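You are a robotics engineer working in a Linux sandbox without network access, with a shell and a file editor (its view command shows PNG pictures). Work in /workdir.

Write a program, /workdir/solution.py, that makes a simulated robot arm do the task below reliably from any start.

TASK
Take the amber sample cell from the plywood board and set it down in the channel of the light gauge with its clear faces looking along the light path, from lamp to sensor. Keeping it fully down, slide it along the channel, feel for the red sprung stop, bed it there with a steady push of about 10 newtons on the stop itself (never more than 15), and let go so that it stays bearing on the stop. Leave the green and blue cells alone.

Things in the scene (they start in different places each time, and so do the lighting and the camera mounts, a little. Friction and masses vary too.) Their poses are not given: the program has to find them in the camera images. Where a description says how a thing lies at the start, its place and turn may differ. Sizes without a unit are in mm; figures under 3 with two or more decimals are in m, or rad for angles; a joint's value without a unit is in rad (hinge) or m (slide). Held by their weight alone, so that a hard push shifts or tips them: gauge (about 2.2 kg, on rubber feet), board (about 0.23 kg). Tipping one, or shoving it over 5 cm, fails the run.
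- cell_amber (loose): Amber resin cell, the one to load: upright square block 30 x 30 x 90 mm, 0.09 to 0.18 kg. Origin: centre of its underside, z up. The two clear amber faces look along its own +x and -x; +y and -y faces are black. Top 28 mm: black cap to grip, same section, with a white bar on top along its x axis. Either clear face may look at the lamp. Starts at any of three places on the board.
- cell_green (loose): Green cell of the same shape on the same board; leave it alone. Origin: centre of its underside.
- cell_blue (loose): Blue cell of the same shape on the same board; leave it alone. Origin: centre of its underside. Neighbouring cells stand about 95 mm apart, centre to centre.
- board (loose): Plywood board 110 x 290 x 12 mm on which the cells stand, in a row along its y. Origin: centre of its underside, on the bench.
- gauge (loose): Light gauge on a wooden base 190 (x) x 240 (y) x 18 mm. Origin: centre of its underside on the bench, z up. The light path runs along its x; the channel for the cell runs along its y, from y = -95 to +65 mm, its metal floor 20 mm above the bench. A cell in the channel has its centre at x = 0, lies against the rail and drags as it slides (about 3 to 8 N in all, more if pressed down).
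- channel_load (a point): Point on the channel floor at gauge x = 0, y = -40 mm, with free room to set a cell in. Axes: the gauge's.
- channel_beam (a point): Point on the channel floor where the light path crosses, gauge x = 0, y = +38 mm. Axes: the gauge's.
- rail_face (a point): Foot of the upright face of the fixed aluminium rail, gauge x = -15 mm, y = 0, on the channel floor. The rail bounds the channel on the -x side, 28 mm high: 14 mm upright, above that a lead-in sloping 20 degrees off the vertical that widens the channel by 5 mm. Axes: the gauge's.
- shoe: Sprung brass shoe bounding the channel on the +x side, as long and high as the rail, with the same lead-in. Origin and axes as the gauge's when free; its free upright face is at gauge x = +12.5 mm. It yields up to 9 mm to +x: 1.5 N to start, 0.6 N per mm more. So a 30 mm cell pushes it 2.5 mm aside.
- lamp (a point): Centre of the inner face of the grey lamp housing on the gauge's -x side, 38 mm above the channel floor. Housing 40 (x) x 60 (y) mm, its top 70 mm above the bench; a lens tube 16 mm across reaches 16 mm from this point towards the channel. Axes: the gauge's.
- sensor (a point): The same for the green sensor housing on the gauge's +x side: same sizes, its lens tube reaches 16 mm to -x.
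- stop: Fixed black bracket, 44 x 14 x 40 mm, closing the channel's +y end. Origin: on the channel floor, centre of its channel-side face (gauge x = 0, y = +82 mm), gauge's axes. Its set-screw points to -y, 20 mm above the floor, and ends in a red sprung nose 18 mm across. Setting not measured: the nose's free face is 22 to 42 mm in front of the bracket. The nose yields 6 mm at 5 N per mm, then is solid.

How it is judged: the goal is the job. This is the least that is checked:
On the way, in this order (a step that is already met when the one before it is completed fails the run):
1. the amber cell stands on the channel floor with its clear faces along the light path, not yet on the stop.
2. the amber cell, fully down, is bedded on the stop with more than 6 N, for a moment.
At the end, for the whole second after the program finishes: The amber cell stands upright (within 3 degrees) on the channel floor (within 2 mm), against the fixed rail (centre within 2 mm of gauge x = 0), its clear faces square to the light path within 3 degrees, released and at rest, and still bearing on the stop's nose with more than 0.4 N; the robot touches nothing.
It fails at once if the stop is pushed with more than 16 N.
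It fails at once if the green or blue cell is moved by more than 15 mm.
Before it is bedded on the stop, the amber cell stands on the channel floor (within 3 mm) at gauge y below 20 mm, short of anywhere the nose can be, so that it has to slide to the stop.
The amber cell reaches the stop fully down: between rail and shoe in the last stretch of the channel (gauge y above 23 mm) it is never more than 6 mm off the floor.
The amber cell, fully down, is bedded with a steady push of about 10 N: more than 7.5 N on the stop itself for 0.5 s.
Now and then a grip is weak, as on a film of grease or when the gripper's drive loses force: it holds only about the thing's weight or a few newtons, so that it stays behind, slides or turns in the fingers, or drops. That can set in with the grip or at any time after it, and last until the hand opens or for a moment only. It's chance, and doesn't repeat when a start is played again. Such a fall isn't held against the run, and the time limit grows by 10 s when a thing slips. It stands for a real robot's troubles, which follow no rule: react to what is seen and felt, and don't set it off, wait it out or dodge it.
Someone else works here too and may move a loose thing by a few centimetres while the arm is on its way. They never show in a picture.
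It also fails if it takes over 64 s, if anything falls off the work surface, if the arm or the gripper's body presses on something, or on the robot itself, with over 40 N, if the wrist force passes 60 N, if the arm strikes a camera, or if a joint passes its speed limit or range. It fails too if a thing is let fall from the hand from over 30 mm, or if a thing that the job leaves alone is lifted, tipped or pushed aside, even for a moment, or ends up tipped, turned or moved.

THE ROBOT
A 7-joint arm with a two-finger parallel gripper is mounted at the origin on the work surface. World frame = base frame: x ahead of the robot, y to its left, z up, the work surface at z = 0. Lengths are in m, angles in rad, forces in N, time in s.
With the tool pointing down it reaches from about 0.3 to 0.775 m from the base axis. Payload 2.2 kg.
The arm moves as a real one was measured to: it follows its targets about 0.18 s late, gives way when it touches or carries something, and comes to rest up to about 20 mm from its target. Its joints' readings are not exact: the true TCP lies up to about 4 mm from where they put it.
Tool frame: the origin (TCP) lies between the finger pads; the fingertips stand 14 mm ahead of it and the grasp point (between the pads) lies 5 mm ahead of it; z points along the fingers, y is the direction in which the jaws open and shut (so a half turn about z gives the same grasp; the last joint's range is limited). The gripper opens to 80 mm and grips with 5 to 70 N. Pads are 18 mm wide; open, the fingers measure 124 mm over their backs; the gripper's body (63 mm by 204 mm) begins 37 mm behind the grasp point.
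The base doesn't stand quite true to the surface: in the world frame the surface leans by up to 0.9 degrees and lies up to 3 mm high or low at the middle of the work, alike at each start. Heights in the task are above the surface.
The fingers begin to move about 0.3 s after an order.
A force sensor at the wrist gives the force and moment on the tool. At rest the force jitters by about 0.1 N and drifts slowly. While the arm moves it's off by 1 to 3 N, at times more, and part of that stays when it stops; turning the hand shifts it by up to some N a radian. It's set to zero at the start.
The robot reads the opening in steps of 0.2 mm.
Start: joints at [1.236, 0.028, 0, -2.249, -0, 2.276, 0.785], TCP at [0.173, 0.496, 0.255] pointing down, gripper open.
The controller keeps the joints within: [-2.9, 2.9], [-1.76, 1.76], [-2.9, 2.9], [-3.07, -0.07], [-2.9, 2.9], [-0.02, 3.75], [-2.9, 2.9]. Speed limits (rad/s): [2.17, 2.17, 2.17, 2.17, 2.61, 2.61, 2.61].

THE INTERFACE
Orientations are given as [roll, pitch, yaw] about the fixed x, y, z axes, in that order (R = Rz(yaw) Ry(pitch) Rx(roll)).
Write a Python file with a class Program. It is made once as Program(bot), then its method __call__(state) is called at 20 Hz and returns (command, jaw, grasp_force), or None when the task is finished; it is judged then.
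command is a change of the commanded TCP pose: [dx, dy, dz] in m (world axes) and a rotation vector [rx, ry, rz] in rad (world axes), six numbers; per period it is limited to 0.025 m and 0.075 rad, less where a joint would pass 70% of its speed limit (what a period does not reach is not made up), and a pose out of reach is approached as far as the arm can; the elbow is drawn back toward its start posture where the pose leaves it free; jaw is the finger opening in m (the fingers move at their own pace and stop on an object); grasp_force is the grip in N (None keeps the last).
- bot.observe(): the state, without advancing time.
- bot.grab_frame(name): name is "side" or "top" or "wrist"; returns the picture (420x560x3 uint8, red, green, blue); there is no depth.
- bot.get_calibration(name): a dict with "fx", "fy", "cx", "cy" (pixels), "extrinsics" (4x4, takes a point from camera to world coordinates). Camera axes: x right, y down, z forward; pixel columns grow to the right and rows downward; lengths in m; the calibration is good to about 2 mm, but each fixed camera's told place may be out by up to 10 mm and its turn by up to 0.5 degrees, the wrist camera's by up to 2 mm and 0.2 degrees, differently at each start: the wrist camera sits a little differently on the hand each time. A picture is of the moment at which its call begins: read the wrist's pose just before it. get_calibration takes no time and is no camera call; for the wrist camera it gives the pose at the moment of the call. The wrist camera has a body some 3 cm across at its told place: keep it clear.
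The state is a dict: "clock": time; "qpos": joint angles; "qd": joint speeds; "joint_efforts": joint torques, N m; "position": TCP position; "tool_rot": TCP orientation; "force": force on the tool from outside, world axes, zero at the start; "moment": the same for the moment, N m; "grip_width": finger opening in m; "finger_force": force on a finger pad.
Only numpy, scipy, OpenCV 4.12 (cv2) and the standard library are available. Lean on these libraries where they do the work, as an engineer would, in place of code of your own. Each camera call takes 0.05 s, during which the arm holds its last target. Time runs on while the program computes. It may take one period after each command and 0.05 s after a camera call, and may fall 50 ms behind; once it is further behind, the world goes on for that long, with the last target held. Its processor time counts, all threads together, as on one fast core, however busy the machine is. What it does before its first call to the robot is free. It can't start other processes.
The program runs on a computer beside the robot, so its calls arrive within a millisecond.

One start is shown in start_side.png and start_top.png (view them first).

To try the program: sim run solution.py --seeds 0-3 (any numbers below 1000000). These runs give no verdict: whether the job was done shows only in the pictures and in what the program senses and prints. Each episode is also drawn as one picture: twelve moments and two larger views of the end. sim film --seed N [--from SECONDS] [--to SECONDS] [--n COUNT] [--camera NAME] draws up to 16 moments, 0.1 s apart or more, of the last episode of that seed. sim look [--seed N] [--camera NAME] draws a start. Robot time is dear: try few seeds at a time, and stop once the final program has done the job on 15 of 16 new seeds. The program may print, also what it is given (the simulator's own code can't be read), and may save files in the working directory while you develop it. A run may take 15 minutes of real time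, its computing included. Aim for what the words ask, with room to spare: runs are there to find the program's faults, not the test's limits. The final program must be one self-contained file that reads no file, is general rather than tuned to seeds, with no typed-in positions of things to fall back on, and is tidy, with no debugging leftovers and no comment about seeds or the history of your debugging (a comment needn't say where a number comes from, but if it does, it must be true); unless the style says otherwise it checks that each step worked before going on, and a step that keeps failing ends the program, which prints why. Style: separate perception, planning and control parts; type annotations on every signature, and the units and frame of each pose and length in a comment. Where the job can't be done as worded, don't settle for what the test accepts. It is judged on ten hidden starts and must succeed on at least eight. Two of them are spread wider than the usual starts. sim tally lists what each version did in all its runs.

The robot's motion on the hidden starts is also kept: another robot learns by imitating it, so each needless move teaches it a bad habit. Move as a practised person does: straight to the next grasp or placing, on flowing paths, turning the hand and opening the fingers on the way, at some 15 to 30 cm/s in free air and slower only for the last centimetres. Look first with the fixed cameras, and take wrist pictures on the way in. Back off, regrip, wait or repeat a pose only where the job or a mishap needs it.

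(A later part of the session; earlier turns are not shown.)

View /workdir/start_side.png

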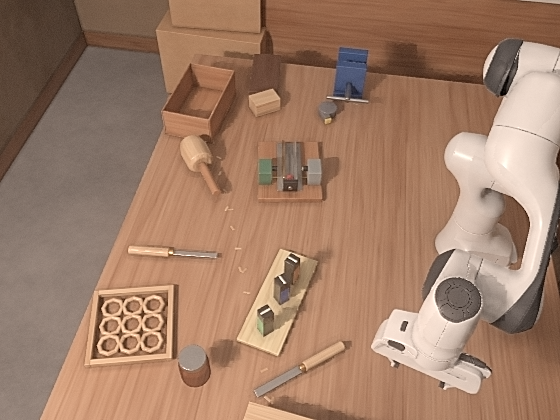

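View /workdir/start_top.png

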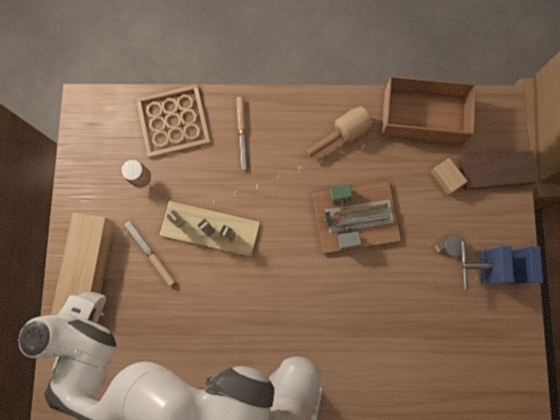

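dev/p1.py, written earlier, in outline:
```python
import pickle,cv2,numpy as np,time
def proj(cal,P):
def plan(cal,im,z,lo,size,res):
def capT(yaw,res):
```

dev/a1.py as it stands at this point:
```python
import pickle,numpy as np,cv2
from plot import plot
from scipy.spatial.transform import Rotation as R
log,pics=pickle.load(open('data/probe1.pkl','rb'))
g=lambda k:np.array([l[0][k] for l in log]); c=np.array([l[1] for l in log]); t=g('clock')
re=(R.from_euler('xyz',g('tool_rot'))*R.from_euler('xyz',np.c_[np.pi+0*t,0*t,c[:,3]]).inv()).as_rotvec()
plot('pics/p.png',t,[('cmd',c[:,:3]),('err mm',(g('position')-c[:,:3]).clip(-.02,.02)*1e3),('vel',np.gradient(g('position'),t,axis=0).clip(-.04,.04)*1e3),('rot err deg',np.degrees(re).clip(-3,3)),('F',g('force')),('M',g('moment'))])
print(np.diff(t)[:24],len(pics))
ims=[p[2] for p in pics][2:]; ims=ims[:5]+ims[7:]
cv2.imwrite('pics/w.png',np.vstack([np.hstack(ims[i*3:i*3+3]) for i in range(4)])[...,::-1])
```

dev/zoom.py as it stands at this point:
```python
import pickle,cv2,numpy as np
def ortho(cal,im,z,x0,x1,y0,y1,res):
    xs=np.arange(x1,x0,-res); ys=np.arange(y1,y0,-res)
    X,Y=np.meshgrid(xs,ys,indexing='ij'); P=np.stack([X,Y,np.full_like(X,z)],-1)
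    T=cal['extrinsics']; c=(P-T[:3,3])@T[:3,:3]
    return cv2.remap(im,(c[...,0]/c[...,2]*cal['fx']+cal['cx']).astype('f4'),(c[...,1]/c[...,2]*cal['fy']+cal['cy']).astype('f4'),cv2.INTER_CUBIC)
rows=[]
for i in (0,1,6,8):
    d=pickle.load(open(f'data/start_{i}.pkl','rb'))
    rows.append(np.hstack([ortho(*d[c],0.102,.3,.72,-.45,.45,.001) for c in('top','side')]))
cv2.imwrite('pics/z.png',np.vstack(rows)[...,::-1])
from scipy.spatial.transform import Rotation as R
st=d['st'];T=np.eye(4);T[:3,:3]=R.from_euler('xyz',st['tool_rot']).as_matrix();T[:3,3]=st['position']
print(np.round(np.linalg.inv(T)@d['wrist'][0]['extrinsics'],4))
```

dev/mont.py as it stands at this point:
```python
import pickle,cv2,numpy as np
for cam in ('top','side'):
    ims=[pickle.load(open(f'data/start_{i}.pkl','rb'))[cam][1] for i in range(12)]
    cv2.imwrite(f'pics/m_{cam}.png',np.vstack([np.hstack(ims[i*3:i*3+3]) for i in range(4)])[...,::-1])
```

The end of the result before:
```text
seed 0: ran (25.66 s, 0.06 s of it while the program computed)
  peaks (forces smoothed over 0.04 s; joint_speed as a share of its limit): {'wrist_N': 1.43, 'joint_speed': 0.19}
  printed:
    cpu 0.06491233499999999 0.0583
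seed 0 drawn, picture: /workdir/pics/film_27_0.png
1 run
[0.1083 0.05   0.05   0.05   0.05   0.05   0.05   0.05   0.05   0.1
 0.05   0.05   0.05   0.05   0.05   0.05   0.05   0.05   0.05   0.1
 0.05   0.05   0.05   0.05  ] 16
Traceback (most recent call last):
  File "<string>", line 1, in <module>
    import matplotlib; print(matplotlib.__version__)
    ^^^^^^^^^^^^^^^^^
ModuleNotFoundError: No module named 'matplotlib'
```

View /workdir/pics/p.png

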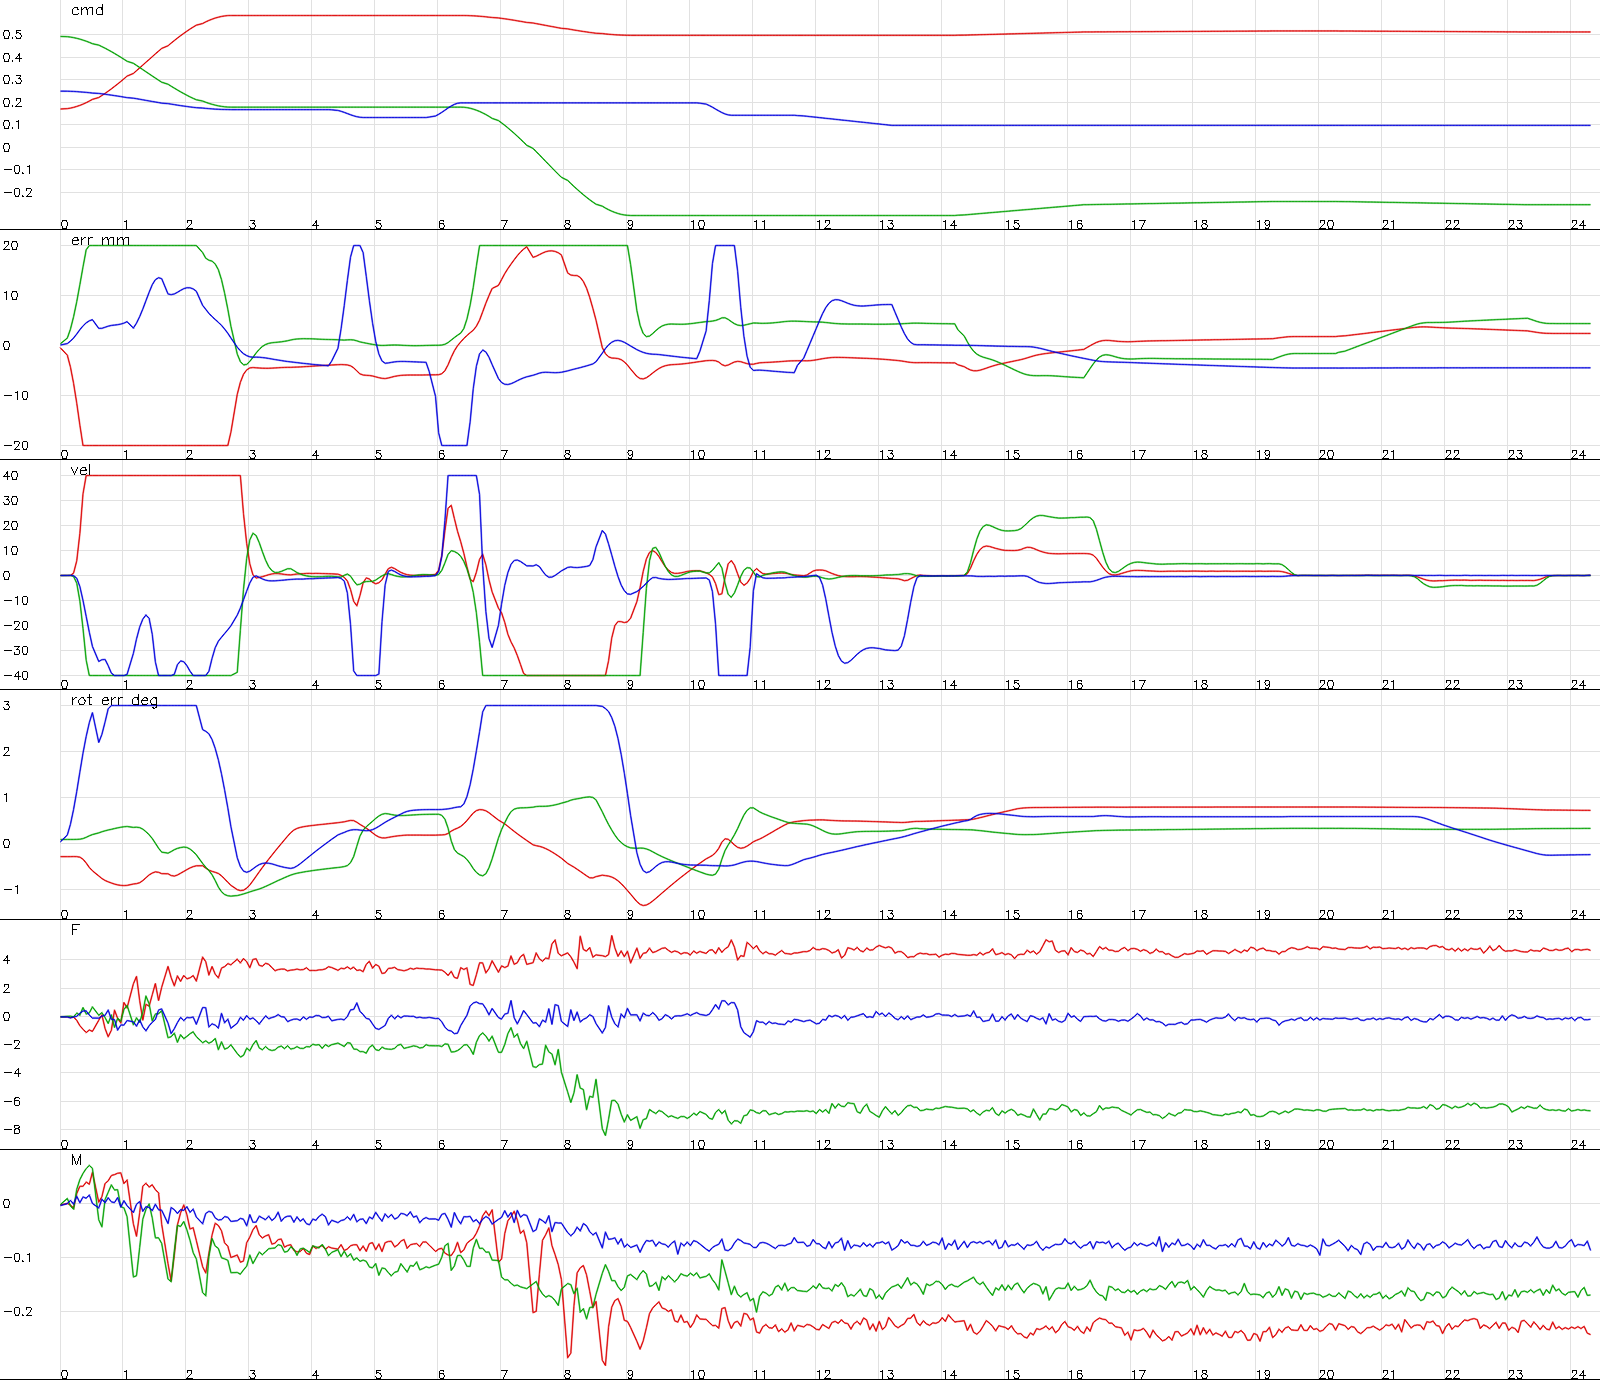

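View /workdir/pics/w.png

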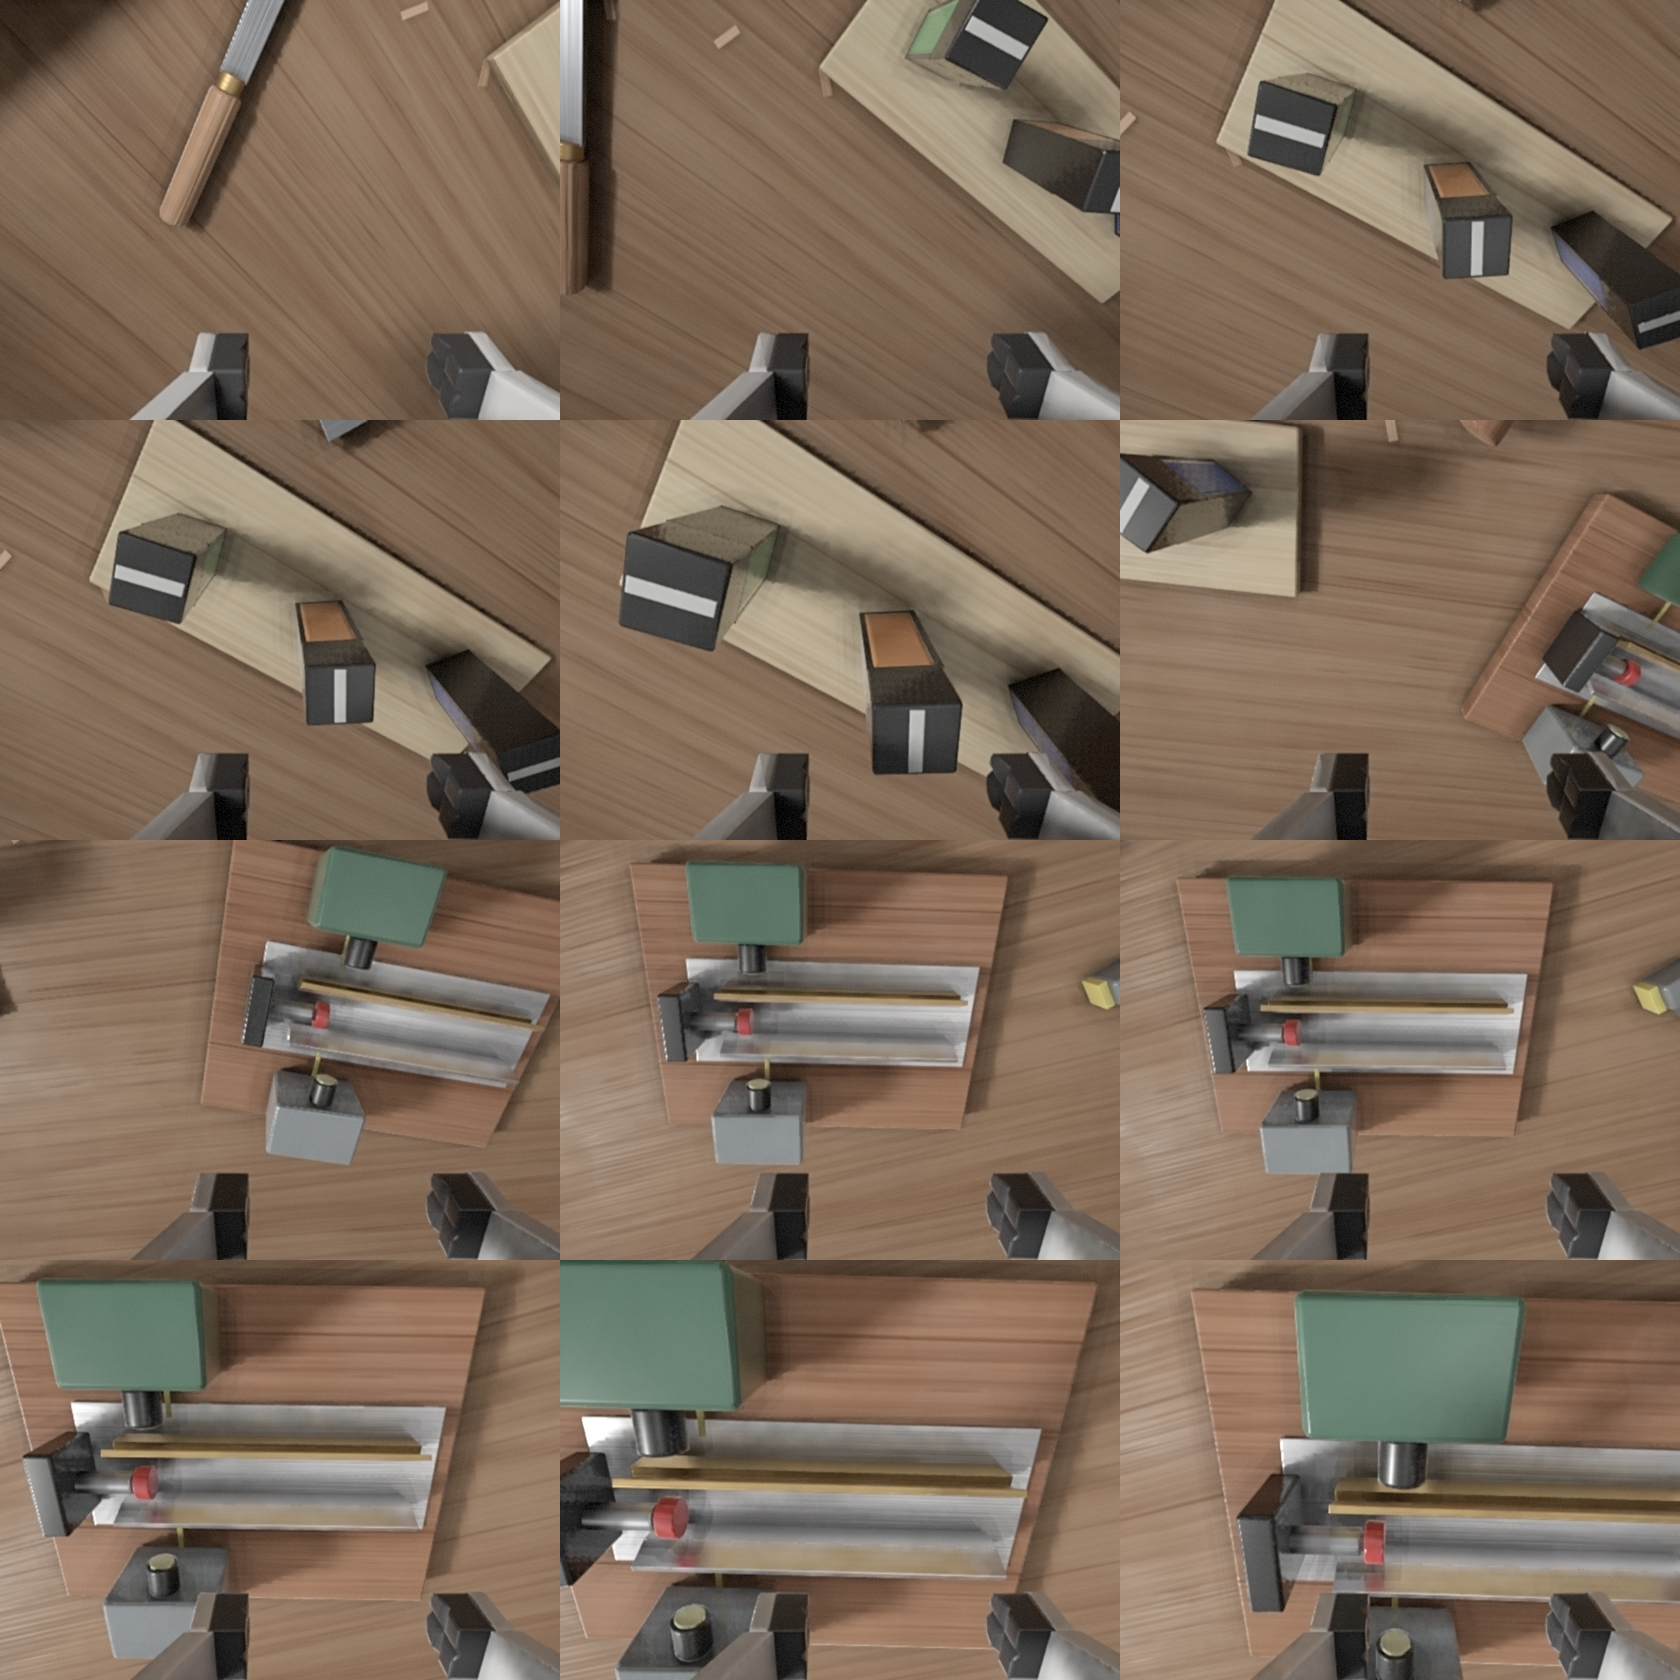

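```bash
cd /workdir; cat > dev/a2.py <<'E'
import pickle,numpy as np,cv2
from p1 import proj
log,pics=pickle.load(open('data/probe1.pkl','rb'))
def back(cal,uv,z):
    T=cal['extrinsics']; d=T[:3,:3]@np.array([(uv[0]-cal['cx'])/cal['fx'],(uv[1]-cal['cy'])/cal['fy'],1]); return T[:3,3]+d*(z-T[2,3])/d[2]
cal=pics[12][1]
C=np.array([back(cal,(u-1120,v-840),.018) for u,v in((1178,879),(1553,883),(1514,1136),(1217,1131))])
print(C,np.linalg.norm(C-np.roll(C,1,0),axis=1)); o=C.mean(0); y=C[0]+C[3]-C[1]-C[2]; yaw=np.arctan2(y[1],y[0])-np.pi/2; print(o,yaw)
Rm=np.array([[np.cos(yaw),-np.sin(yaw)],[np.sin(yaw),np.cos(yaw)]])
def view(k,z):
    X,Y=np.meshgrid(np.arange(.11,-.11,-.0004),np.arange(.13,-.13,-.0004),indexing='ij')
    P=np.dstack([np.dstack([X,Y])@Rm.T+o[:2],X*0+z]); uv=proj(pics[k][1],P).astype('f4')
    im=cv2.remap(pics[k][2],uv[...,0],uv[...,1],cv2.INTER_CUBIC)
    for x in range(-100,101,10):
        r=int((110-x)/.4); cv2.line(im,(0,r),(8,r),(255,255,255)); cv2.putText(im,str(x),(10,r+4),0,.35,(255,255,255))
    for x in range(-120,121,20):
        r=int((130-x)/.4); cv2.line(im,(r,0),(r,8),(255,255,255)); cv2.putText(im,str(x),(r-8,20),0,.35,(255,255,255))
    return im
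cv2.imwrite('pics/z.png',np.vstack([np.hstack([view(k,z) for k in (12,13)]) for z in (.02,.048,.07)])[...,::-1])
E
python3 dev/a2.py
```

View /workdir/pics/z.png

```text
[[ 0.63539149 -0.17849569  0.018     ]
 [ 0.5615142  -0.40329714  0.018     ]
 [ 0.38251545 -0.3440201   0.018     ]
 [ 0.46060566 -0.11560668  0.018     ]] [0.18575553 0.23662955 0.18855853 0.2413934 ]
[ 0.5100067 -0.2603549  0.018    ] -0.32352852552280154
```

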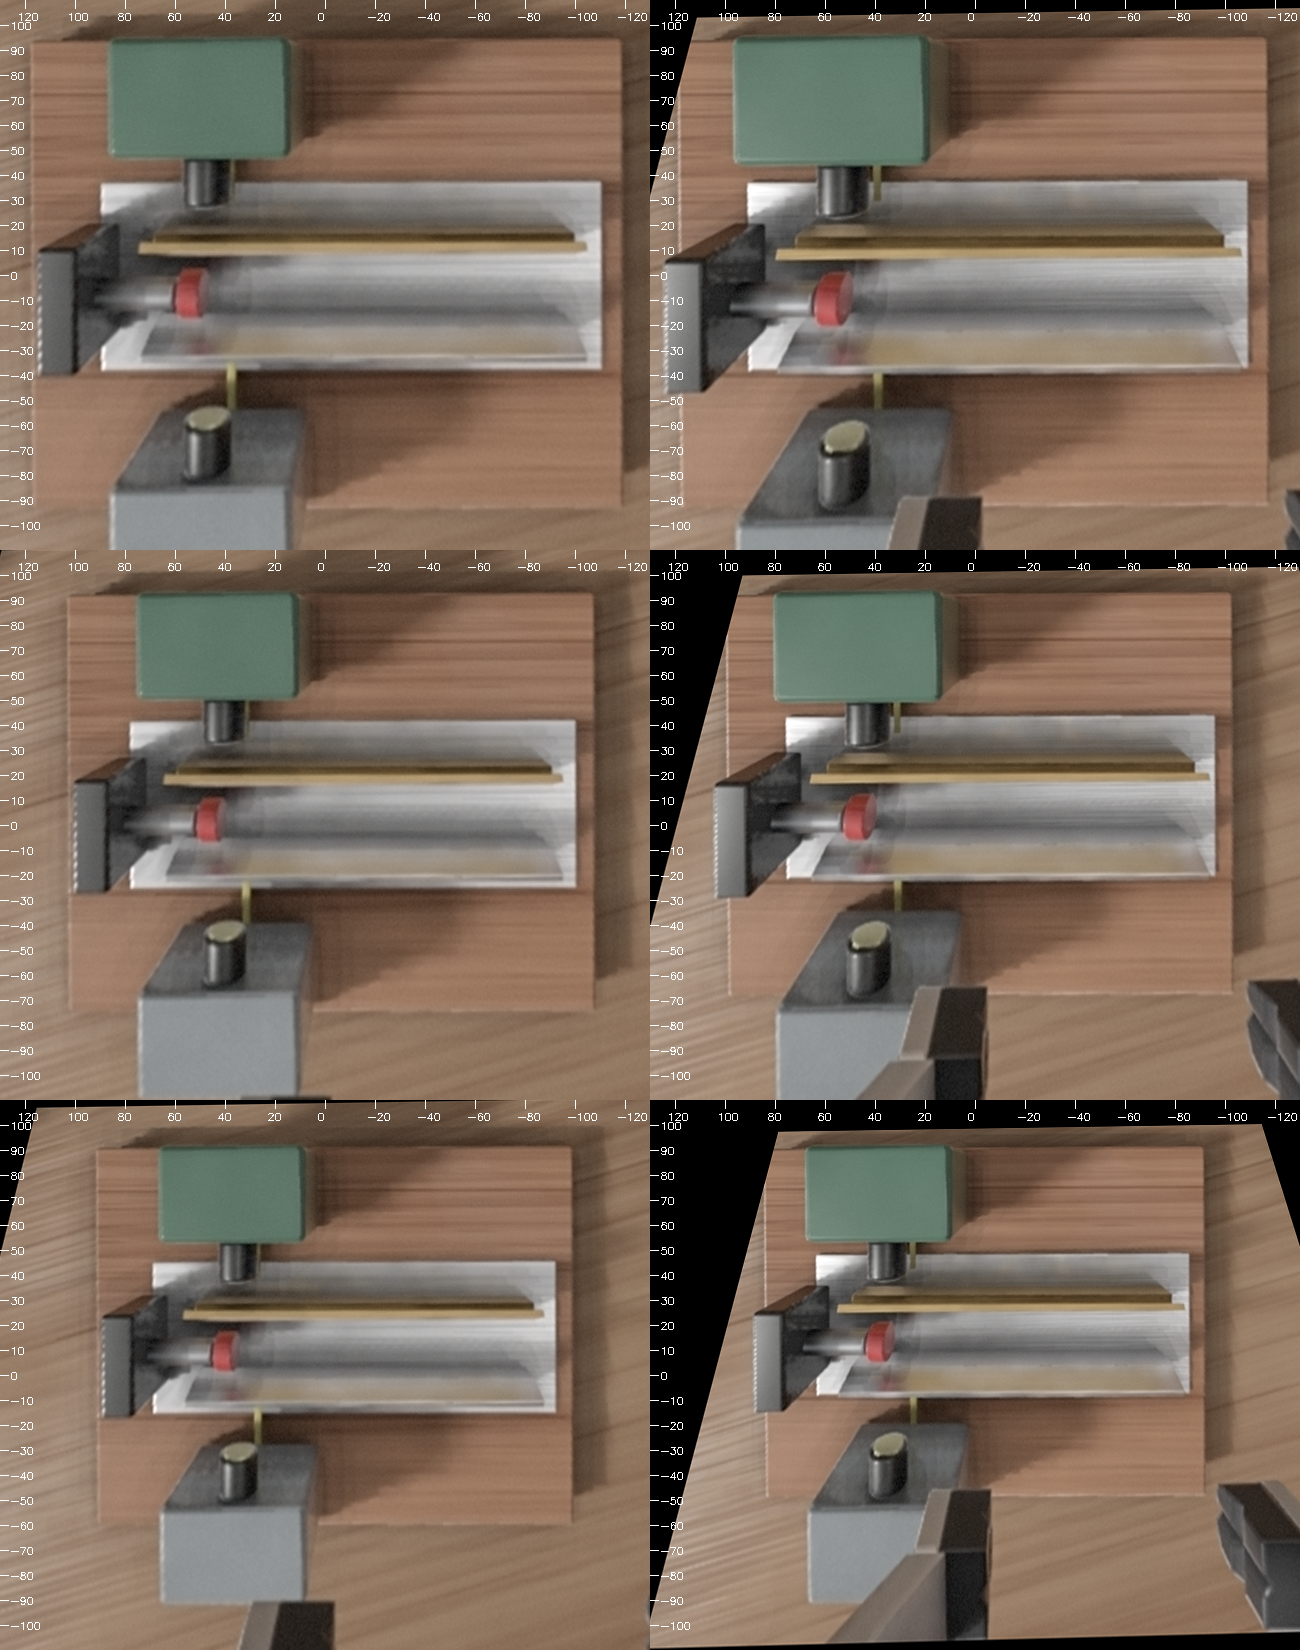

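```bash
cd /workdir; mkdir -p parts; cat > parts/a_head.py <<'E'
"""Load the amber sample cell into the light gauge and bed it on the sprung stop.

Units: m, rad, N and s throughout; px in pictures.
A pose is a 4x4 matrix taking a point from the thing's own frame (as in the task
description) to the world frame, unless its comment names another frame.
"""
from __future__ import annotations

from collections import deque
from collections.abc import Callable, Generator, Sequence
from dataclasses import dataclass
from itertools import permutations
from typing import Any

import cv2
import numpy as np
from numpy.typing import ArrayLike
from scipy.interpolate import BSpline
from scipy.ndimage import gaussian_filter1d
from scipy.spatial.transform import Rotation

cv2.setNumThreads(1)

Array = np.ndarray
Pose = np.ndarray
State = dict[str, Any]
Command = tuple[Array, float, float]
Steps = Generator[Command, None, None]

UP = np.array([0.0, 0.0, 1.0])

CELL_HALF = 0.015       # m, half the side of a cell
CELL_HEIGHT = 0.090     # m, cell z of the cap's top
BOARD_TOP = 0.012       # m above the bench
FLOOR_Z = 0.020         # m, gauge z of the channel floor
RAIL_TOP = 0.048        # m, gauge z of the top of rail and shoe
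HOUSING_TOP = 0.070     # m, gauge z of the top of lamp and sensor
LOAD_Y = -0.040         # m, gauge y of the place to set a cell in
STOP_Y = (0.025, 0.045)  # m, gauge y range of a cell's centre when it meets the nose


class Failure(Exception):
    """The job cannot go on."""


class Mishap(Exception):
    """A step did not work, but it can be tried again."""


# ----------------------------------------------------------------------------
# Geometry
# ----------------------------------------------------------------------------

def make_pose(position: ArrayLike = (0, 0, 0), rotvec: ArrayLike = (0, 0, 0)) -> Pose:
    """Pose from a position (m) and a rotation vector (rad), both in the parent frame."""
    pose = np.eye(4)
    pose[:3, :3] = Rotation.from_rotvec(rotvec).as_matrix()
    pose[:3, 3] = position
    return pose


def transform(pose: Pose, points: ArrayLike) -> Array:
    """Points (..., 3; m) taken from the pose's own frame to its parent frame."""
    return np.asarray(points) @ pose[:3, :3].T + pose[:3, 3]


def local(pose: Pose, points: ArrayLike) -> Array:
    """Points (..., 3; m) taken from the pose's parent frame to its own frame."""
    return (np.asarray(points) - pose[:3, 3]) @ pose[:3, :3]


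def difference(goal: Pose, start: Pose) -> Array:
    """Shift (m) and rotation vector (rad) from start to goal, in the parent frame's axes."""
    turn = Rotation.from_matrix(goal[:3, :3] @ start[:3, :3].T).as_rotvec()
    return np.concatenate([goal[:3, 3] - start[:3, 3], turn])


def displaced(pose: Pose, change: Array) -> Pose:
    """The pose after a change as `difference` gives it (m, rad; parent frame's axes)."""
    result = make_pose(pose[:3, 3] + change[:3], change[3:])
    result[:3, :3] = result[:3, :3] @ pose[:3, :3]
    return result


def heading(pose: Pose) -> float:
    """Angle (rad) of the pose's x axis about world z."""
    return float(np.arctan2(pose[1, 0], pose[0, 0]))


def wrap(angle: float, period: float = 2 * np.pi) -> float:
    """The equivalent angle (rad) nearest to zero."""
    return (angle + period / 2) % period - period / 2


def length(vector: ArrayLike) -> float:
    """Euclidean norm, in the vector's own unit."""
    return float(np.linalg.norm(vector))


def grid(xs: ArrayLike, ys: ArrayLike, zs: ArrayLike) -> Array:
    """All combinations (N, 3) of the given coordinates."""
    return np.stack(np.meshgrid(xs, ys, zs, indexing="ij"), -1).reshape(-1, 3)


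@dataclass
class Box:
    """A block that may hide something from a camera."""
    pose: Pose       # frame in which the corners are given
    low: ArrayLike   # m, lowest corner
    high: ArrayLike  # m, highest corner

    def hides(self, points: Array, eye: Array) -> Array:
        """Which points (N, 3) the block hides from the eye (both m, world)."""
        start = local(self.pose, points)
        ray = local(self.pose, eye) - start + 1e-12
        a, b = (self.low - start) / ray, (self.high - start) / ray
        return np.maximum(np.minimum(a, b).max(1), 0) < np.maximum(a, b).min(1)


E
cat > parts/b_perc.py <<'E'
# ----------------------------------------------------------------------------
# Perception: pictures and model fitting
# ----------------------------------------------------------------------------

@dataclass
class View:
    """A picture with its calibration."""
    image: Array    # RGB
    camera: Pose    # camera to world
    focal: Array    # px
    centre: Array   # px

    @staticmethod
    def grab(bot: Any, name: str) -> View:
        """Take a picture with the named camera."""
        cal = bot.get_calibration(name)
        return View(bot.grab_frame(name), np.array(cal["extrinsics"]),
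                    np.array([cal["fx"], cal["fy"]]), np.array([cal["cx"], cal["cy"]]))

    @property
    def eye(self) -> Array:
        """The camera's place (m, world)."""
        return self.camera[:3, 3]

    def project(self, points: Array) -> Array:
        """Pixels (..., 2) of points (..., 3; m, world)."""
        seen = local(self.camera, points)
        return seen[..., :2] / np.maximum(seen[..., 2:], 1e-3) * self.focal + self.centre

    def back_project(self, pixel: ArrayLike, height: float) -> Array:
        """The point (m, world) seen at a pixel, given its world z (m)."""
        ray = self.camera[:3, :3] @ np.append((pixel - self.centre) / self.focal, 1)
        return self.eye + ray * (height - self.eye[2]) / ray[2]

    def contains(self, pixels: Array, margin: float = 1) -> Array:
        """Which pixels lie at least `margin` px inside the picture."""
        size = np.array(self.image.shape[1::-1])
        return ((pixels >= margin) & (pixels <= size - 1 - margin)).all(-1)

    def sees(self, points: Array, blocks: Sequence[Box]) -> Array:
        """Which points (N, 3; m, world) are in the picture and not behind a block."""
        seen = self.contains(self.project(points), 3)
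        for block in blocks:
            seen &= ~block.hides(points, self.eye)
        return seen

    def colours(self, pixels: Array) -> Array:
        """Interpolated RGB (M, N, 3) at pixels (M, N, 2)."""
        return cv2.remap(self.image, pixels.astype(np.float32), None, cv2.INTER_LINEAR,
                         borderMode=cv2.BORDER_REPLICATE).astype(np.float32)


# RGB weights of what rises on crossing an edge into the face that it bounds.
BRIGHT = (0.33, 0.33, 0.33)
DARK = (-1.0, 0.0, 0.0)
GREY = (-1.0, 0.0, 1.0)
GREEN = (-1.0, 1.0, 0.0)
BRASS = (1.0, 0.0, -1.0)
AMBER = (1.3, 0.0, -0.8)


@dataclass
class Edges:
    """Sample points along a thing's edges, all in its own frame."""
    points: Array    # (N, 3) m
    along: Array     # (N, 3) unit vectors along the edge
    inward: Array    # (N, 3) unit vectors into the face that the edge bounds
    contrast: Array  # (N, 3) RGB weights
    outline: Array   # (N,) whether the edge shows only as part of the thing's outline

    @staticmethod
    def rectangle(low: ArrayLike, high: ArrayLike, contrast: ArrayLike, spacing: float,
                  outline: bool = False) -> Edges:
        """Sides of an axis-parallel face, given two corners and the samples' spacing (m)."""
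        low, high = np.array(low), np.array(high)
        size, axes, rows = high - low, np.eye(3), []
        for i, j in permutations(np.flatnonzero(size)):
            for share in np.linspace(0.1, 0.9, int(size[i] / spacing)):
                point = low + axes[i] * size[i] * share
                rows.append((point, axes[i], axes[j], contrast, outline))
                rows.append((point + axes[j] * size[j], axes[i], -axes[j], contrast, outline))
        return Edges(*map(np.array, zip(*rows)))

    def __add__(self, other: Edges) -> Edges:
        return Edges(*map(np.concatenate, zip(vars(self).values(), vars(other).values())))

    def __getitem__(self, keep: Array) -> Edges:
        return Edges(*(column[keep] for column in vars(self).values()))

    def visible(self, view: View, pose: Pose, blocks: Sequence[Box], margin: float) -> Edges:
        """The samples that show in the view with `margin` (m) to spare on both sides."""
        side_hidden = ((local(pose, view.eye) - self.points) * self.inward).sum(1) > 0
        keep = side_hidden | ~self.outline
        for offset in (-margin, margin):
            keep &= view.sees(transform(pose, self.points + offset * self.inward), blocks)
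        return self[keep]


def find_steps(view: View, pixels: Array, normals: Array, contrast: Array,
               reach: int) -> tuple[Array, Array]:
    """Distance (px) along each normal to the clearest colour step, and a weight from 0 to 1."""
    offsets = np.arange(-reach - 2, reach + 3)
    colours = view.colours(pixels[:, None] + offsets[:, None] * normals[:, None])
    profile = np.einsum("nkc,nc->nk", colours, contrast) / (colours.mean((1, 2))[:, None] + 10)
    slope = gaussian_filter1d(profile, 0.8, axis=1, order=1, mode="nearest")
    best = 2 + (slope * (1 - 0.4 * (offsets / reach) ** 2))[:, 2:-2].argmax(1)
    before, peak, after = (slope[np.arange(len(best)), best + k] for k in (-1, 0, 1))
    fraction = (after - before) / np.maximum(2 * (2 * peak - before - after), 1e-6)
    weight = np.clip((peak - 0.02) / 0.04, 0, 1) * (np.abs(fraction) < 1)
    return offsets[best] + np.clip(fraction, -1, 1), weight


def fit_edges(view: View, edges: Edges, guess: Pose, spread: ArrayLike,
              reaches: Sequence[int]) -> tuple[Pose, float]:
    """Move a model onto the picture's edges; return its pose and the share of samples that fit.

    spread: how far the guess may be out, along (m) and about (rad) the model's own axes.
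    reaches: search distance (px) of each pass.
    """
    if len(edges.points) < 12:
        return guess, 0.0
    prior, change = np.diag(np.asarray(spread) ** -2.0), np.zeros(6)
    motions = [np.broadcast_to(axis, edges.points.shape) for axis in np.eye(3)]
    motions += [np.cross(axis, edges.points) for axis in np.eye(3)]
    nudged = edges.points + 1e-5 * np.array(motions + [edges.along, edges.inward])
    for reach in reaches:
        pose = guess @ make_pose(change[:3], change[3:])
        pixels = view.project(transform(pose, edges.points))
        flow = (view.project(transform(pose, nudged)) - pixels) / 1e-5
        normals = flow[6, :, ::-1] * (1, -1)
        normals *= (np.sign((normals * flow[7]).sum(1)) / (np.hypot(*normals.T) + 1e-9))[:, None]
        gaps, clarity = find_steps(view, pixels, normals, edges.contrast, reach)
        jacobian, step = (flow[:6] * normals).sum(2).T, np.zeros(6)
        for tolerance in np.geomspace(reach, max(reach / 6, 0.7), 5):
            weight = clarity / (1 + ((gaps - jacobian @ step) / tolerance) ** 2) ** 2
            weighted = jacobian.T * weight
            step = np.linalg.solve(weighted @ jacobian + prior, weighted @ gaps - prior @ change)
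        change += step
    fitting = (np.abs(gaps - jacobian @ step) < 1.3) & (clarity > 0.2)
    return guess @ make_pose(change[:3], change[3:]), float(fitting.mean())


def blobs(mask: Array, least: int) -> list[Array]:
    """Centres (px) of the mask's patches that have at least `least` pixels, largest first."""
    _, _, stats, centres = cv2.connectedComponentsWithStats(mask.astype(np.uint8))
    areas = stats[1:, cv2.CC_STAT_AREA]
    return [centres[1 + i] for i in np.argsort(-areas) if areas[i] >= least]


# ----------------------------------------------------------------------------
# Perception: the gauge (sizes in m, gauge frame)
# ----------------------------------------------------------------------------

SENSOR_TOP = np.array([0.073, 0.038, HOUSING_TOP])
GAUGE_EDGES = (
    Edges.rectangle((-0.038, -0.112, FLOOR_Z), (0.038, 0.090, FLOOR_Z), GREY, 0.004)
    + Edges.rectangle((0.053, 0.008, HOUSING_TOP), (0.093, 0.068, HOUSING_TOP), GREEN, 0.004, True)
    + Edges.rectangle((-0.093, 0.008, HOUSING_TOP), (-0.053, 0.068, HOUSING_TOP), GREY, 0.004, True))
SHOE_EDGES = Edges.rectangle((0.0176, -0.095, RAIL_TOP), (0.0215, 0.065, RAIL_TOP), BRASS, 0.005, True)
GAUGE_BLOCKS = (
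    ((0.054, 0.009, 0.0), (0.092, 0.067, 0.0695)),      # sensor housing
    ((-0.092, 0.009, 0.0), (-0.054, 0.067, 0.0695)),    # lamp housing
    ((0.036, 0.029, 0.05), (0.054, 0.047, 0.071)),      # lens tubes
    ((-0.054, 0.029, 0.05), (-0.036, 0.047, 0.071)),
    ((-0.025, -0.095, 0.0), (-0.015, 0.065, 0.0475)),   # rail
    ((0.013, -0.095, 0.0), (0.025, 0.065, 0.0475)),     # shoe
    ((-0.023, 0.081, 0.0), (0.023, 0.097, 0.061)))      # stop bracket
GREEN_SPOTS = grid((0.058, 0.073, 0.088), (0.014, 0.038, 0.062), HOUSING_TOP)
GREY_SPOTS = np.vstack([GREEN_SPOTS * (-1, 1, 1),
                        grid((-0.031, -0.005, 0.032), (-0.105, -0.06, -0.015), FLOOR_Z)])
WOOD_SPOTS = np.vstack([grid((-0.055, 0.046), (-0.1, -0.07, -0.04), FLOOR_Z),
                        grid((-0.03, 0.0, 0.03), -0.12, FLOOR_Z),
                        grid((-0.04, 0.04), 0.11, FLOOR_Z)])


def search_gauge(view: View, guess: Pose, shifts: ArrayLike, turns: ArrayLike) -> tuple[Pose, float]:
    """The gauge pose whose colours suit the picture best, and its score from 0 to 1.

    The guess is shifted along world x and y (m) and turned about its sensor housing (rad).
    """
    offsets, best = grid(shifts, shifts, 0.0), (guess, 0.0)
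    spots = np.vstack([GREEN_SPOTS, GREY_SPOTS, WOOD_SPOTS])
    kinds = np.repeat([0, 1, 2], [len(GREEN_SPOTS), len(GREY_SPOTS), len(WOOD_SPOTS)])
    for turn in turns:
        pose = guess @ make_pose(SENSOR_TOP, UP * turn) @ make_pose(-SENSOR_TOP)
        pixels = view.project(transform(pose, spots) + offsets[:, None])
        red, green, blue = np.moveaxis(view.colours(pixels) + 1, -1, 0)
        seen = np.where(green > 1.12 * red, 0, np.where(red < 1.3 * blue, 1, 2))
        scores = np.where(view.contains(pixels), seen == kinds, 0.5).mean(1)
        scores -= 0.1 * np.linalg.norm(offsets, axis=1)
        if scores.max() > best[1]:
            best = make_pose(offsets[scores.argmax()]) @ pose, float(scores.max())
    return best


def fit_gauge(view: View, guess: Pose, edges: Edges, blocks: Sequence[Box], spread: ArrayLike,
              reaches: Sequence[int]) -> tuple[Pose, float]:
    """`fit_edges` on those of the gauge's edges that neither it nor the blocks hide."""
    blocks = [*blocks, *(Box(guess, *corners) for corners in GAUGE_BLOCKS)]
    return fit_edges(view, edges.visible(view, guess, blocks, 0.003), guess, spread, reaches)


def find_gauge(top: View) -> Pose | None:
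    """The gauge's pose from the overhead picture, to about a centimetre."""
    red, green, blue = cv2.split(cv2.blur(top.image, (3, 3)).astype(np.float32))
    found = []
    for pixel in blobs((green > 1.12 * red + 2) & (green > blue), 40)[:4]:
        guess = make_pose(top.back_project(pixel, HOUSING_TOP) - SENSOR_TOP)
        found.append(search_gauge(top, guess, (-0.005, 0, 0.005), np.radians(np.arange(0, 360, 5))))
    pose, score = max(found, key=lambda result: result[1], default=(None, 0.0))
    if score < 0.7:
        return None
    return fit_gauge(top, pose, GAUGE_EDGES, [], (0.01, 0.01, 1e-5, 1e-5, 1e-5, 0.1), (3, 2))[0]


def refine_gauge(wrist: View, guess: Pose, blocks: Sequence[Box], empty: bool) -> Pose | None:
    """The gauge's exact pose from a wrist picture, even if it was moved some centimetres.

    empty: no cell pushes the shoe aside, so that its edge can be used too.
    """
    level = make_pose(guess[:3, 3], UP * heading(guess))
    pose, score = search_gauge(wrist, level, [0.0], [0.0])
    if score < 0.93:
        pose, _ = search_gauge(wrist, level, np.linspace(-0.06, 0.06, 13), np.linspace(-0.3, 0.3, 7))
        pose, score = search_gauge(wrist, pose, np.linspace(-0.008, 0.008, 5), (0, -0.04, 0.04))
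    if score < 0.8:
        return None
    edges = GAUGE_EDGES + SHOE_EDGES if empty else GAUGE_EDGES
    pose, _ = fit_gauge(wrist, pose, GAUGE_EDGES, blocks, (0.01, 0.01, 0.002, 1e-5, 1e-5, 0.05), (14, 7))
    pose, share = fit_gauge(wrist, pose, edges, blocks, (0.01, 0.01, 0.004, 0.006, 0.006, 0.05), (5, 2))
    return pose if share > 0.7 else None


# ----------------------------------------------------------------------------
# Perception: the cells (sizes in m, cell frame)
# ----------------------------------------------------------------------------

CAP_EDGES = (
    Edges.rectangle((-0.014, -0.0025, CELL_HEIGHT), (0.014, 0.0025, CELL_HEIGHT), BRIGHT, 0.0016)
    + Edges.rectangle((-0.015, -0.015, CELL_HEIGHT), (0.015, 0.015, CELL_HEIGHT), DARK, 0.003, True))
WINDOW_EDGES = (
    Edges.rectangle((0.015, -0.013, 0.004), (0.015, 0.013, 0.060), AMBER, 0.002)
    + Edges.rectangle((-0.015, -0.013, 0.004), (-0.015, 0.013, 0.060), AMBER, 0.002))
WINDOW_SPOTS = grid((-CELL_HALF, CELL_HALF), (-0.006, 0.0, 0.006), np.linspace(0.015, 0.05, 5))


def cell_block(cell: Pose, growth: float = -0.0002) -> Box:
    """A cell's body, enlarged by `growth` (m) all round."""
    return Box(cell, np.array([-CELL_HALF, -CELL_HALF, 0]) - growth,
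               np.array([CELL_HALF, CELL_HALF, CELL_HEIGHT]) + growth)


def finger_blocks(tool: Pose, opening: float) -> list[Box]:
    """The two fingers (m, tool frame) at an opening (m)."""
    return [Box(tool, (-0.011, y, -0.05), (0.011, y + 0.025, 0.015))
            for y in (opening / 2 - 0.001, -opening / 2 - 0.024)]


def find_board(top: View) -> list[Array]:
    """Centres (m, world) of the pale yellow patches that may be the board, likeliest first."""
    red, green, blue = cv2.split(cv2.blur(top.image, (3, 3)).astype(np.float32) + 1)
    pale = (green > 0.84 * red) & (green < red) & (blue < 0.8 * green) & (green > 70)
    pale = cv2.morphologyEx(pale.astype(np.uint8), cv2.MORPH_CLOSE, np.ones((5, 5)))
    centres = [top.back_project(pixel, BOARD_TOP) for pixel in blobs(pale, 500)]
    return [centre for centre in centres if 0.25 < length(centre[:2]) < 0.85]


def find_caps(view: View, centre: Array, radius: float, count: int) -> list[Pose]:
    """Poses of up to `count` upright cells, found by their white bars, clearest first.

    They stand within `radius` (m) of `centre` (m, world) and at its height.
    """
    pitch = 0.002  # m per px of the rectified picture
    ticks = np.arange(-radius - 0.016, radius + 0.016, pitch)
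    places = (centre + grid(ticks, ticks, 0.0)).reshape(len(ticks), len(ticks), 3)
    pixels = view.project(places + UP * CELL_HEIGHT)
    red, green, blue = cv2.split(np.log(view.colours(pixels) + 10))
    white, coloured = np.minimum(np.minimum(red, green), blue), np.maximum(np.maximum(red, green), blue)
    stripes = np.zeros((3, 17, 17), np.float32)
    for stripe, column in zip(stripes, (8, 4, 12)):
        stripe[3:14, column - 1:column + 2] = np.array([0.25, 0.5, 0.25]) / 11
    angles, scores = np.arange(0, 180, 15), []
    for angle in angles:
        turn = cv2.getRotationMatrix2D((8, 8), float(angle), 1)
        bar, left, right = (cv2.filter2D(plane, -1, cv2.warpAffine(stripe, turn, (17, 17)))
                            for plane, stripe in zip((white, coloured, coloured), stripes))
        scores.append(bar - np.maximum(left, right))
    scores = np.array(scores)
    best = scores.max(0) * view.contains(pixels, 8) * (np.hypot(ticks, ticks[:, None]) < radius)
    cells = []
    while len(cells) < count and best.max() > 0.2:
        i, j = np.unravel_index(best.argmax(), best.shape)
        cells.append(make_pose(places[i, j], UP * np.radians(angles[scores[:, i, j].argmax()])))
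        cv2.circle(best, (int(j), int(i)), int(0.028 / pitch), 0, -1)
    return cells


def window_colour(view: View, cell: Pose, others: Sequence[Pose]) -> Array:
    """Evidence that a cell is amber, green or blue: zeros if no clear face shows."""
    spots = transform(cell, WINDOW_SPOTS)
    spots = spots[view.sees(spots, [cell_block(pose) for pose in (cell, *others)])]
    if len(spots) < 4:
        return np.zeros(3)
    red, green, blue = np.log(np.median(view.colours(view.project(spots)[None])[0], axis=0) + 5)
    evidence = np.array([min(red - green - 0.2, red - blue - 0.45), min(green - red + 0.08, green - blue),
                         blue - green + 0.08])
    eye = local(cell, view.eye)
    return np.clip(evidence / 0.15, 0, 1) * np.clip((abs(eye[0]) - CELL_HALF) / length(eye) / 0.2, 0, 1)


def find_cells(top: View, side: View) -> list[Pose] | None:
    """The poses of the three cells from the fixed cameras, the amber one first."""
    for board in find_board(top):
        from_top, from_side = (find_caps(view, board, 0.16, 5) for view in (top, side))
        pairs = [(a, b) for b in from_side for a in from_top
                 if length(a[:3, 3] - b[:3, 3]) < 0.036
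                 and abs(wrap(heading(a) - heading(b), np.pi)) < 0.6][:3]
        if len(pairs) < 3:
            continue
        evidence = sum(np.array([window_colour(view, cell, cells) for cell in cells])
                       for view, cells in zip((top, side), zip(*pairs)))
        order = max(permutations(range(3)), key=lambda rows: evidence[rows, range(3)].sum())
        return [make_pose((a[:3, 3] + b[:3, 3]) / 2, UP * heading(b)) for a, b in (pairs[i] for i in order)]
    return None


def fit_cell(wrist: View, guess: Pose, edges: Edges, blocks: Sequence[Box], spread: ArrayLike,
             reaches: Sequence[int]) -> tuple[Pose, float]:
    """`fit_edges` on those of a cell's edges that neither it nor the blocks hide."""
    shown = edges.visible(wrist, guess, [*blocks, cell_block(guess)], 0.001)
    return fit_edges(wrist, shown, guess, spread, reaches)


E
cat parts/a_head.py parts/b_perc.py > dev/perc.py
cat > dev/t1.py <<'E'
import pickle,time
from perc import *
import perc
np.set_printoptions(precision=3,suppress=True,linewidth=200)
def V(cal,im): return View(im,np.array(cal['extrinsics']),np.array([cal['fx'],cal['fy']]),np.array([cal['cx'],cal['cy']]))
def P(p): return None if p is None else np.r_[p[:3,3]*1e3,np.degrees(Rotation.from_matrix(p[:3,:3]).as_euler('xyz'))].round(2)
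def resid(v,e,pose):
    px=v.project(transform(pose,e.points)); f=(v.project(transform(pose,e.points+1e-3*e.inward))-px); a=v.project(transform(pose,e.points+1e-3*e.along))-px
    n=a[:,::-1]*(1,-1); n/=np.hypot(*n.T)[:,None]; n*=np.sign((n*f).sum(1))[:,None]
    g,w=find_steps(v,px,n,e.contrast,4); key=np.c_[(e.points*(1-e.along)*1e3).round(1)]
    for k in np.unique(key,axis=0):
        m=(key==k).all(1); print('    ',k,m.sum(),'inward mm %.2f px %.2f sd %.2f w %.2f'%(np.median(g[m]/(n*f).sum(1)[m]),np.median(g[m]),g[m].std(),w[m].mean()))
if __name__=='__main__':
  wc=perc.window_colour; ev=[]
  def w2(*a): r=wc(*a); ev.append(r); return r
  perc.window_colour=w2
  for i in range(24):
    d=pickle.load(open(f'data/start_{i}.pkl','rb')); top,side=V(*d['top']),V(*d['side']); ev.clear()
    t=time.time(); g=find_gauge(top); t1=time.time(); c=find_cells(top,side); t2=time.time()
    print(i,P(g)[[0,1,5]],len(find_board(top)),c and P(c[0])[[0,1,5]],np.array(ev).reshape(2,-1).sum(0).round(1),'%.2f %.2f'%(t1-t,t2-t1))
    if i==0:g0,c0=g,c
  log,pics=pickle.load(open('data/probe1.pkl','rb'))
  for k in range(9,16):
    st,cal,im=pics[k]; v=V(cal,im); tool=make_pose(st['position'],Rotation.from_euler('xyz',st['tool_rot']).as_rotvec())
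    b=finger_blocks(tool,st['grip_width'])
    for gg in (g0,make_pose((.03,-.03,0))@g0@make_pose(rotvec=(0,0,.15))):
        t=time.time(); g=refine_gauge(v,gg,b,True); print(k,P(g),time.time()-t)
    if k in(10,12,13): resid(v,(GAUGE_EDGES+SHOE_EDGES).visible(v,g,b+[Box(g,*c) for c in GAUGE_BLOCKS],.003),g)
  for k in range(3,7):
    st,cal,im=pics[k]; v=V(cal,im); t=time.time(); c=find_caps(v,c0[0][:3,3],.06,1)
    if c:
        p,s=fit_cell(v,c[0],CAP_EDGES,[],(.005,.005,.002,1e-5,1e-5,.2),(6,3))
        p,s=fit_cell(v,p,CAP_EDGES+WINDOW_EDGES,[],(.005,.005,.004,.01,.01,.1),(5,3,2)); print(k,P(c[0]),P(p),s,time.time()-t,window_colour(v,p,[]))
        resid(v,(CAP_EDGES+WINDOW_EDGES).visible(v,p,[cell_block(p)],.001),p)
E
python3 dev/t1.py
```

```text
0 [ 517.52 -253.98  -16.04] 1 [585.53 180.55  45.  ] [1.  0.  0.  0.  0.  1.3 0.  1.  0. ] 0.02 0.10
1 [ 592.49 -239.31   15.68] 1 [585.6  164.08 135.  ] [1.  0.  0.  0.  0.6 0.  0.  0.  1. ] 0.01 0.10
2 [ 533.76 -178.28  -13.65] 1 [651.83 192.19  45.  ] [0.9 0.  0.  0.  1.1 0.  0.  0.  0. ] 0.01 0.10
3 [ 585.59 -256.48    3.  ] 1 [589.44 340.72 150.  ] [0.  0.1 0.  0.  0.  1.2 1.  0.  0. ] 0.01 0.10
4 [ 638.1  -140.35   -9.91] 1 [420.49  80.77  90.  ] [0. 1. 0. 0. 0. 0. 1. 0. 0.] 0.01 0.11
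5 [ 518.6  -112.61   -7.93] 1 [538.36 359.86  75.  ] [0.  0.  0.  1.4 0.  0.  0.  0.  0.9] 0.01 0.11
6 [ 631.35 -147.26   -2.75] 1 [480.53 223.65  15.  ] [0.  1.  0.  0.6 0.  0.  0.  0.  0.6] 0.02 0.10
7 [ 609.6  -276.69   -9.38] 0 None [] 0.02 0.00
8 [ 481.6  -188.39    9.91] 1 [479.59 227.35 165.  ] [0.1 0.  0.  0.4 0.  0.  0.  0.  1. ] 0.02 0.09
9 [ 601.68 -201.32    9.07] 1 [638.99  61.3  165.  ] [1.9 0.  0.  0.  0.  0.  0.  0.4 0. ] 0.02 0.11
10 [ 564.21 -244.28  -11.37] 1 [611.63 276.22 150.  ] [0.  0.9 0.  0.9 0.  0.  0.  0.  0.8] 0.01 0.10
11 [ 466.52 -192.92  -15.25] 1 [578.17  64.15  45.  ] [1.1 0.  0.  0.  0.  0.  0.  1.  0. ] 0.01 0.11
12 [ 550.29 -145.39   10.07] 1 [522.64 391.75 105.  ] [1.  0.  0.  0.  0.5 0.  0.  0.  0. ] 0.01 0.11
13 [ 574.35 -266.15   -8.29] 0 None [] 0.01 0.01
14 [ 601.82 -166.93   12.75] 1 [498.78 212.5   45.  ] [0.  0.3 0.  0.  0.  0.  1.8 0.  0. ] 0.01 0.10
15 [ 584.09 -214.18  -15.02] 1 [479.63 243.65  45.  ] [0.  0.  0.  1.3 0.  0.  0.  0.  0. ] 0.01 0.10
16 [ 584.2  -282.22   -4.42] 1 [487.09  75.42  15.  ] [0.  0.  1.1 0.  1.  0.  0.2 0.  0. ] 0.01 0.10
17 [ 480.07 -249.78   -0.6 ] 1 [451.15 102.24 120.  ] [0. 1. 0. 0. 0. 1. 1. 0. 0.] 0.01 0.11
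18 [ 581.97 -138.44  -14.19] 1 [406.28 163.38  75.  ] [0.  1.  0.  0.  0.  0.  1.2 0.  0. ] 0.01 0.10
19 [ 445.98 -268.26  -14.6 ] 1 [554.19  95.32  45.  ] [1. 0. 0. 0. 0. 1. 0. 0. 0.] 0.01 0.11
Traceback (most recent call last):
  File "/workdir/dev/t1.py", line 20, in <module>
    print(i,P(g)[[0,1,5]],len(find_board(top)),c and P(c[0])[[0,1,5]],np.array(ev).reshape(2,-1).sum(0).round(1),'%.2f %.2f'%(t1-t,t2-t1))
            ~~~~^^^^^^^^^
TypeError: 'NoneType' object is not subscriptable
```

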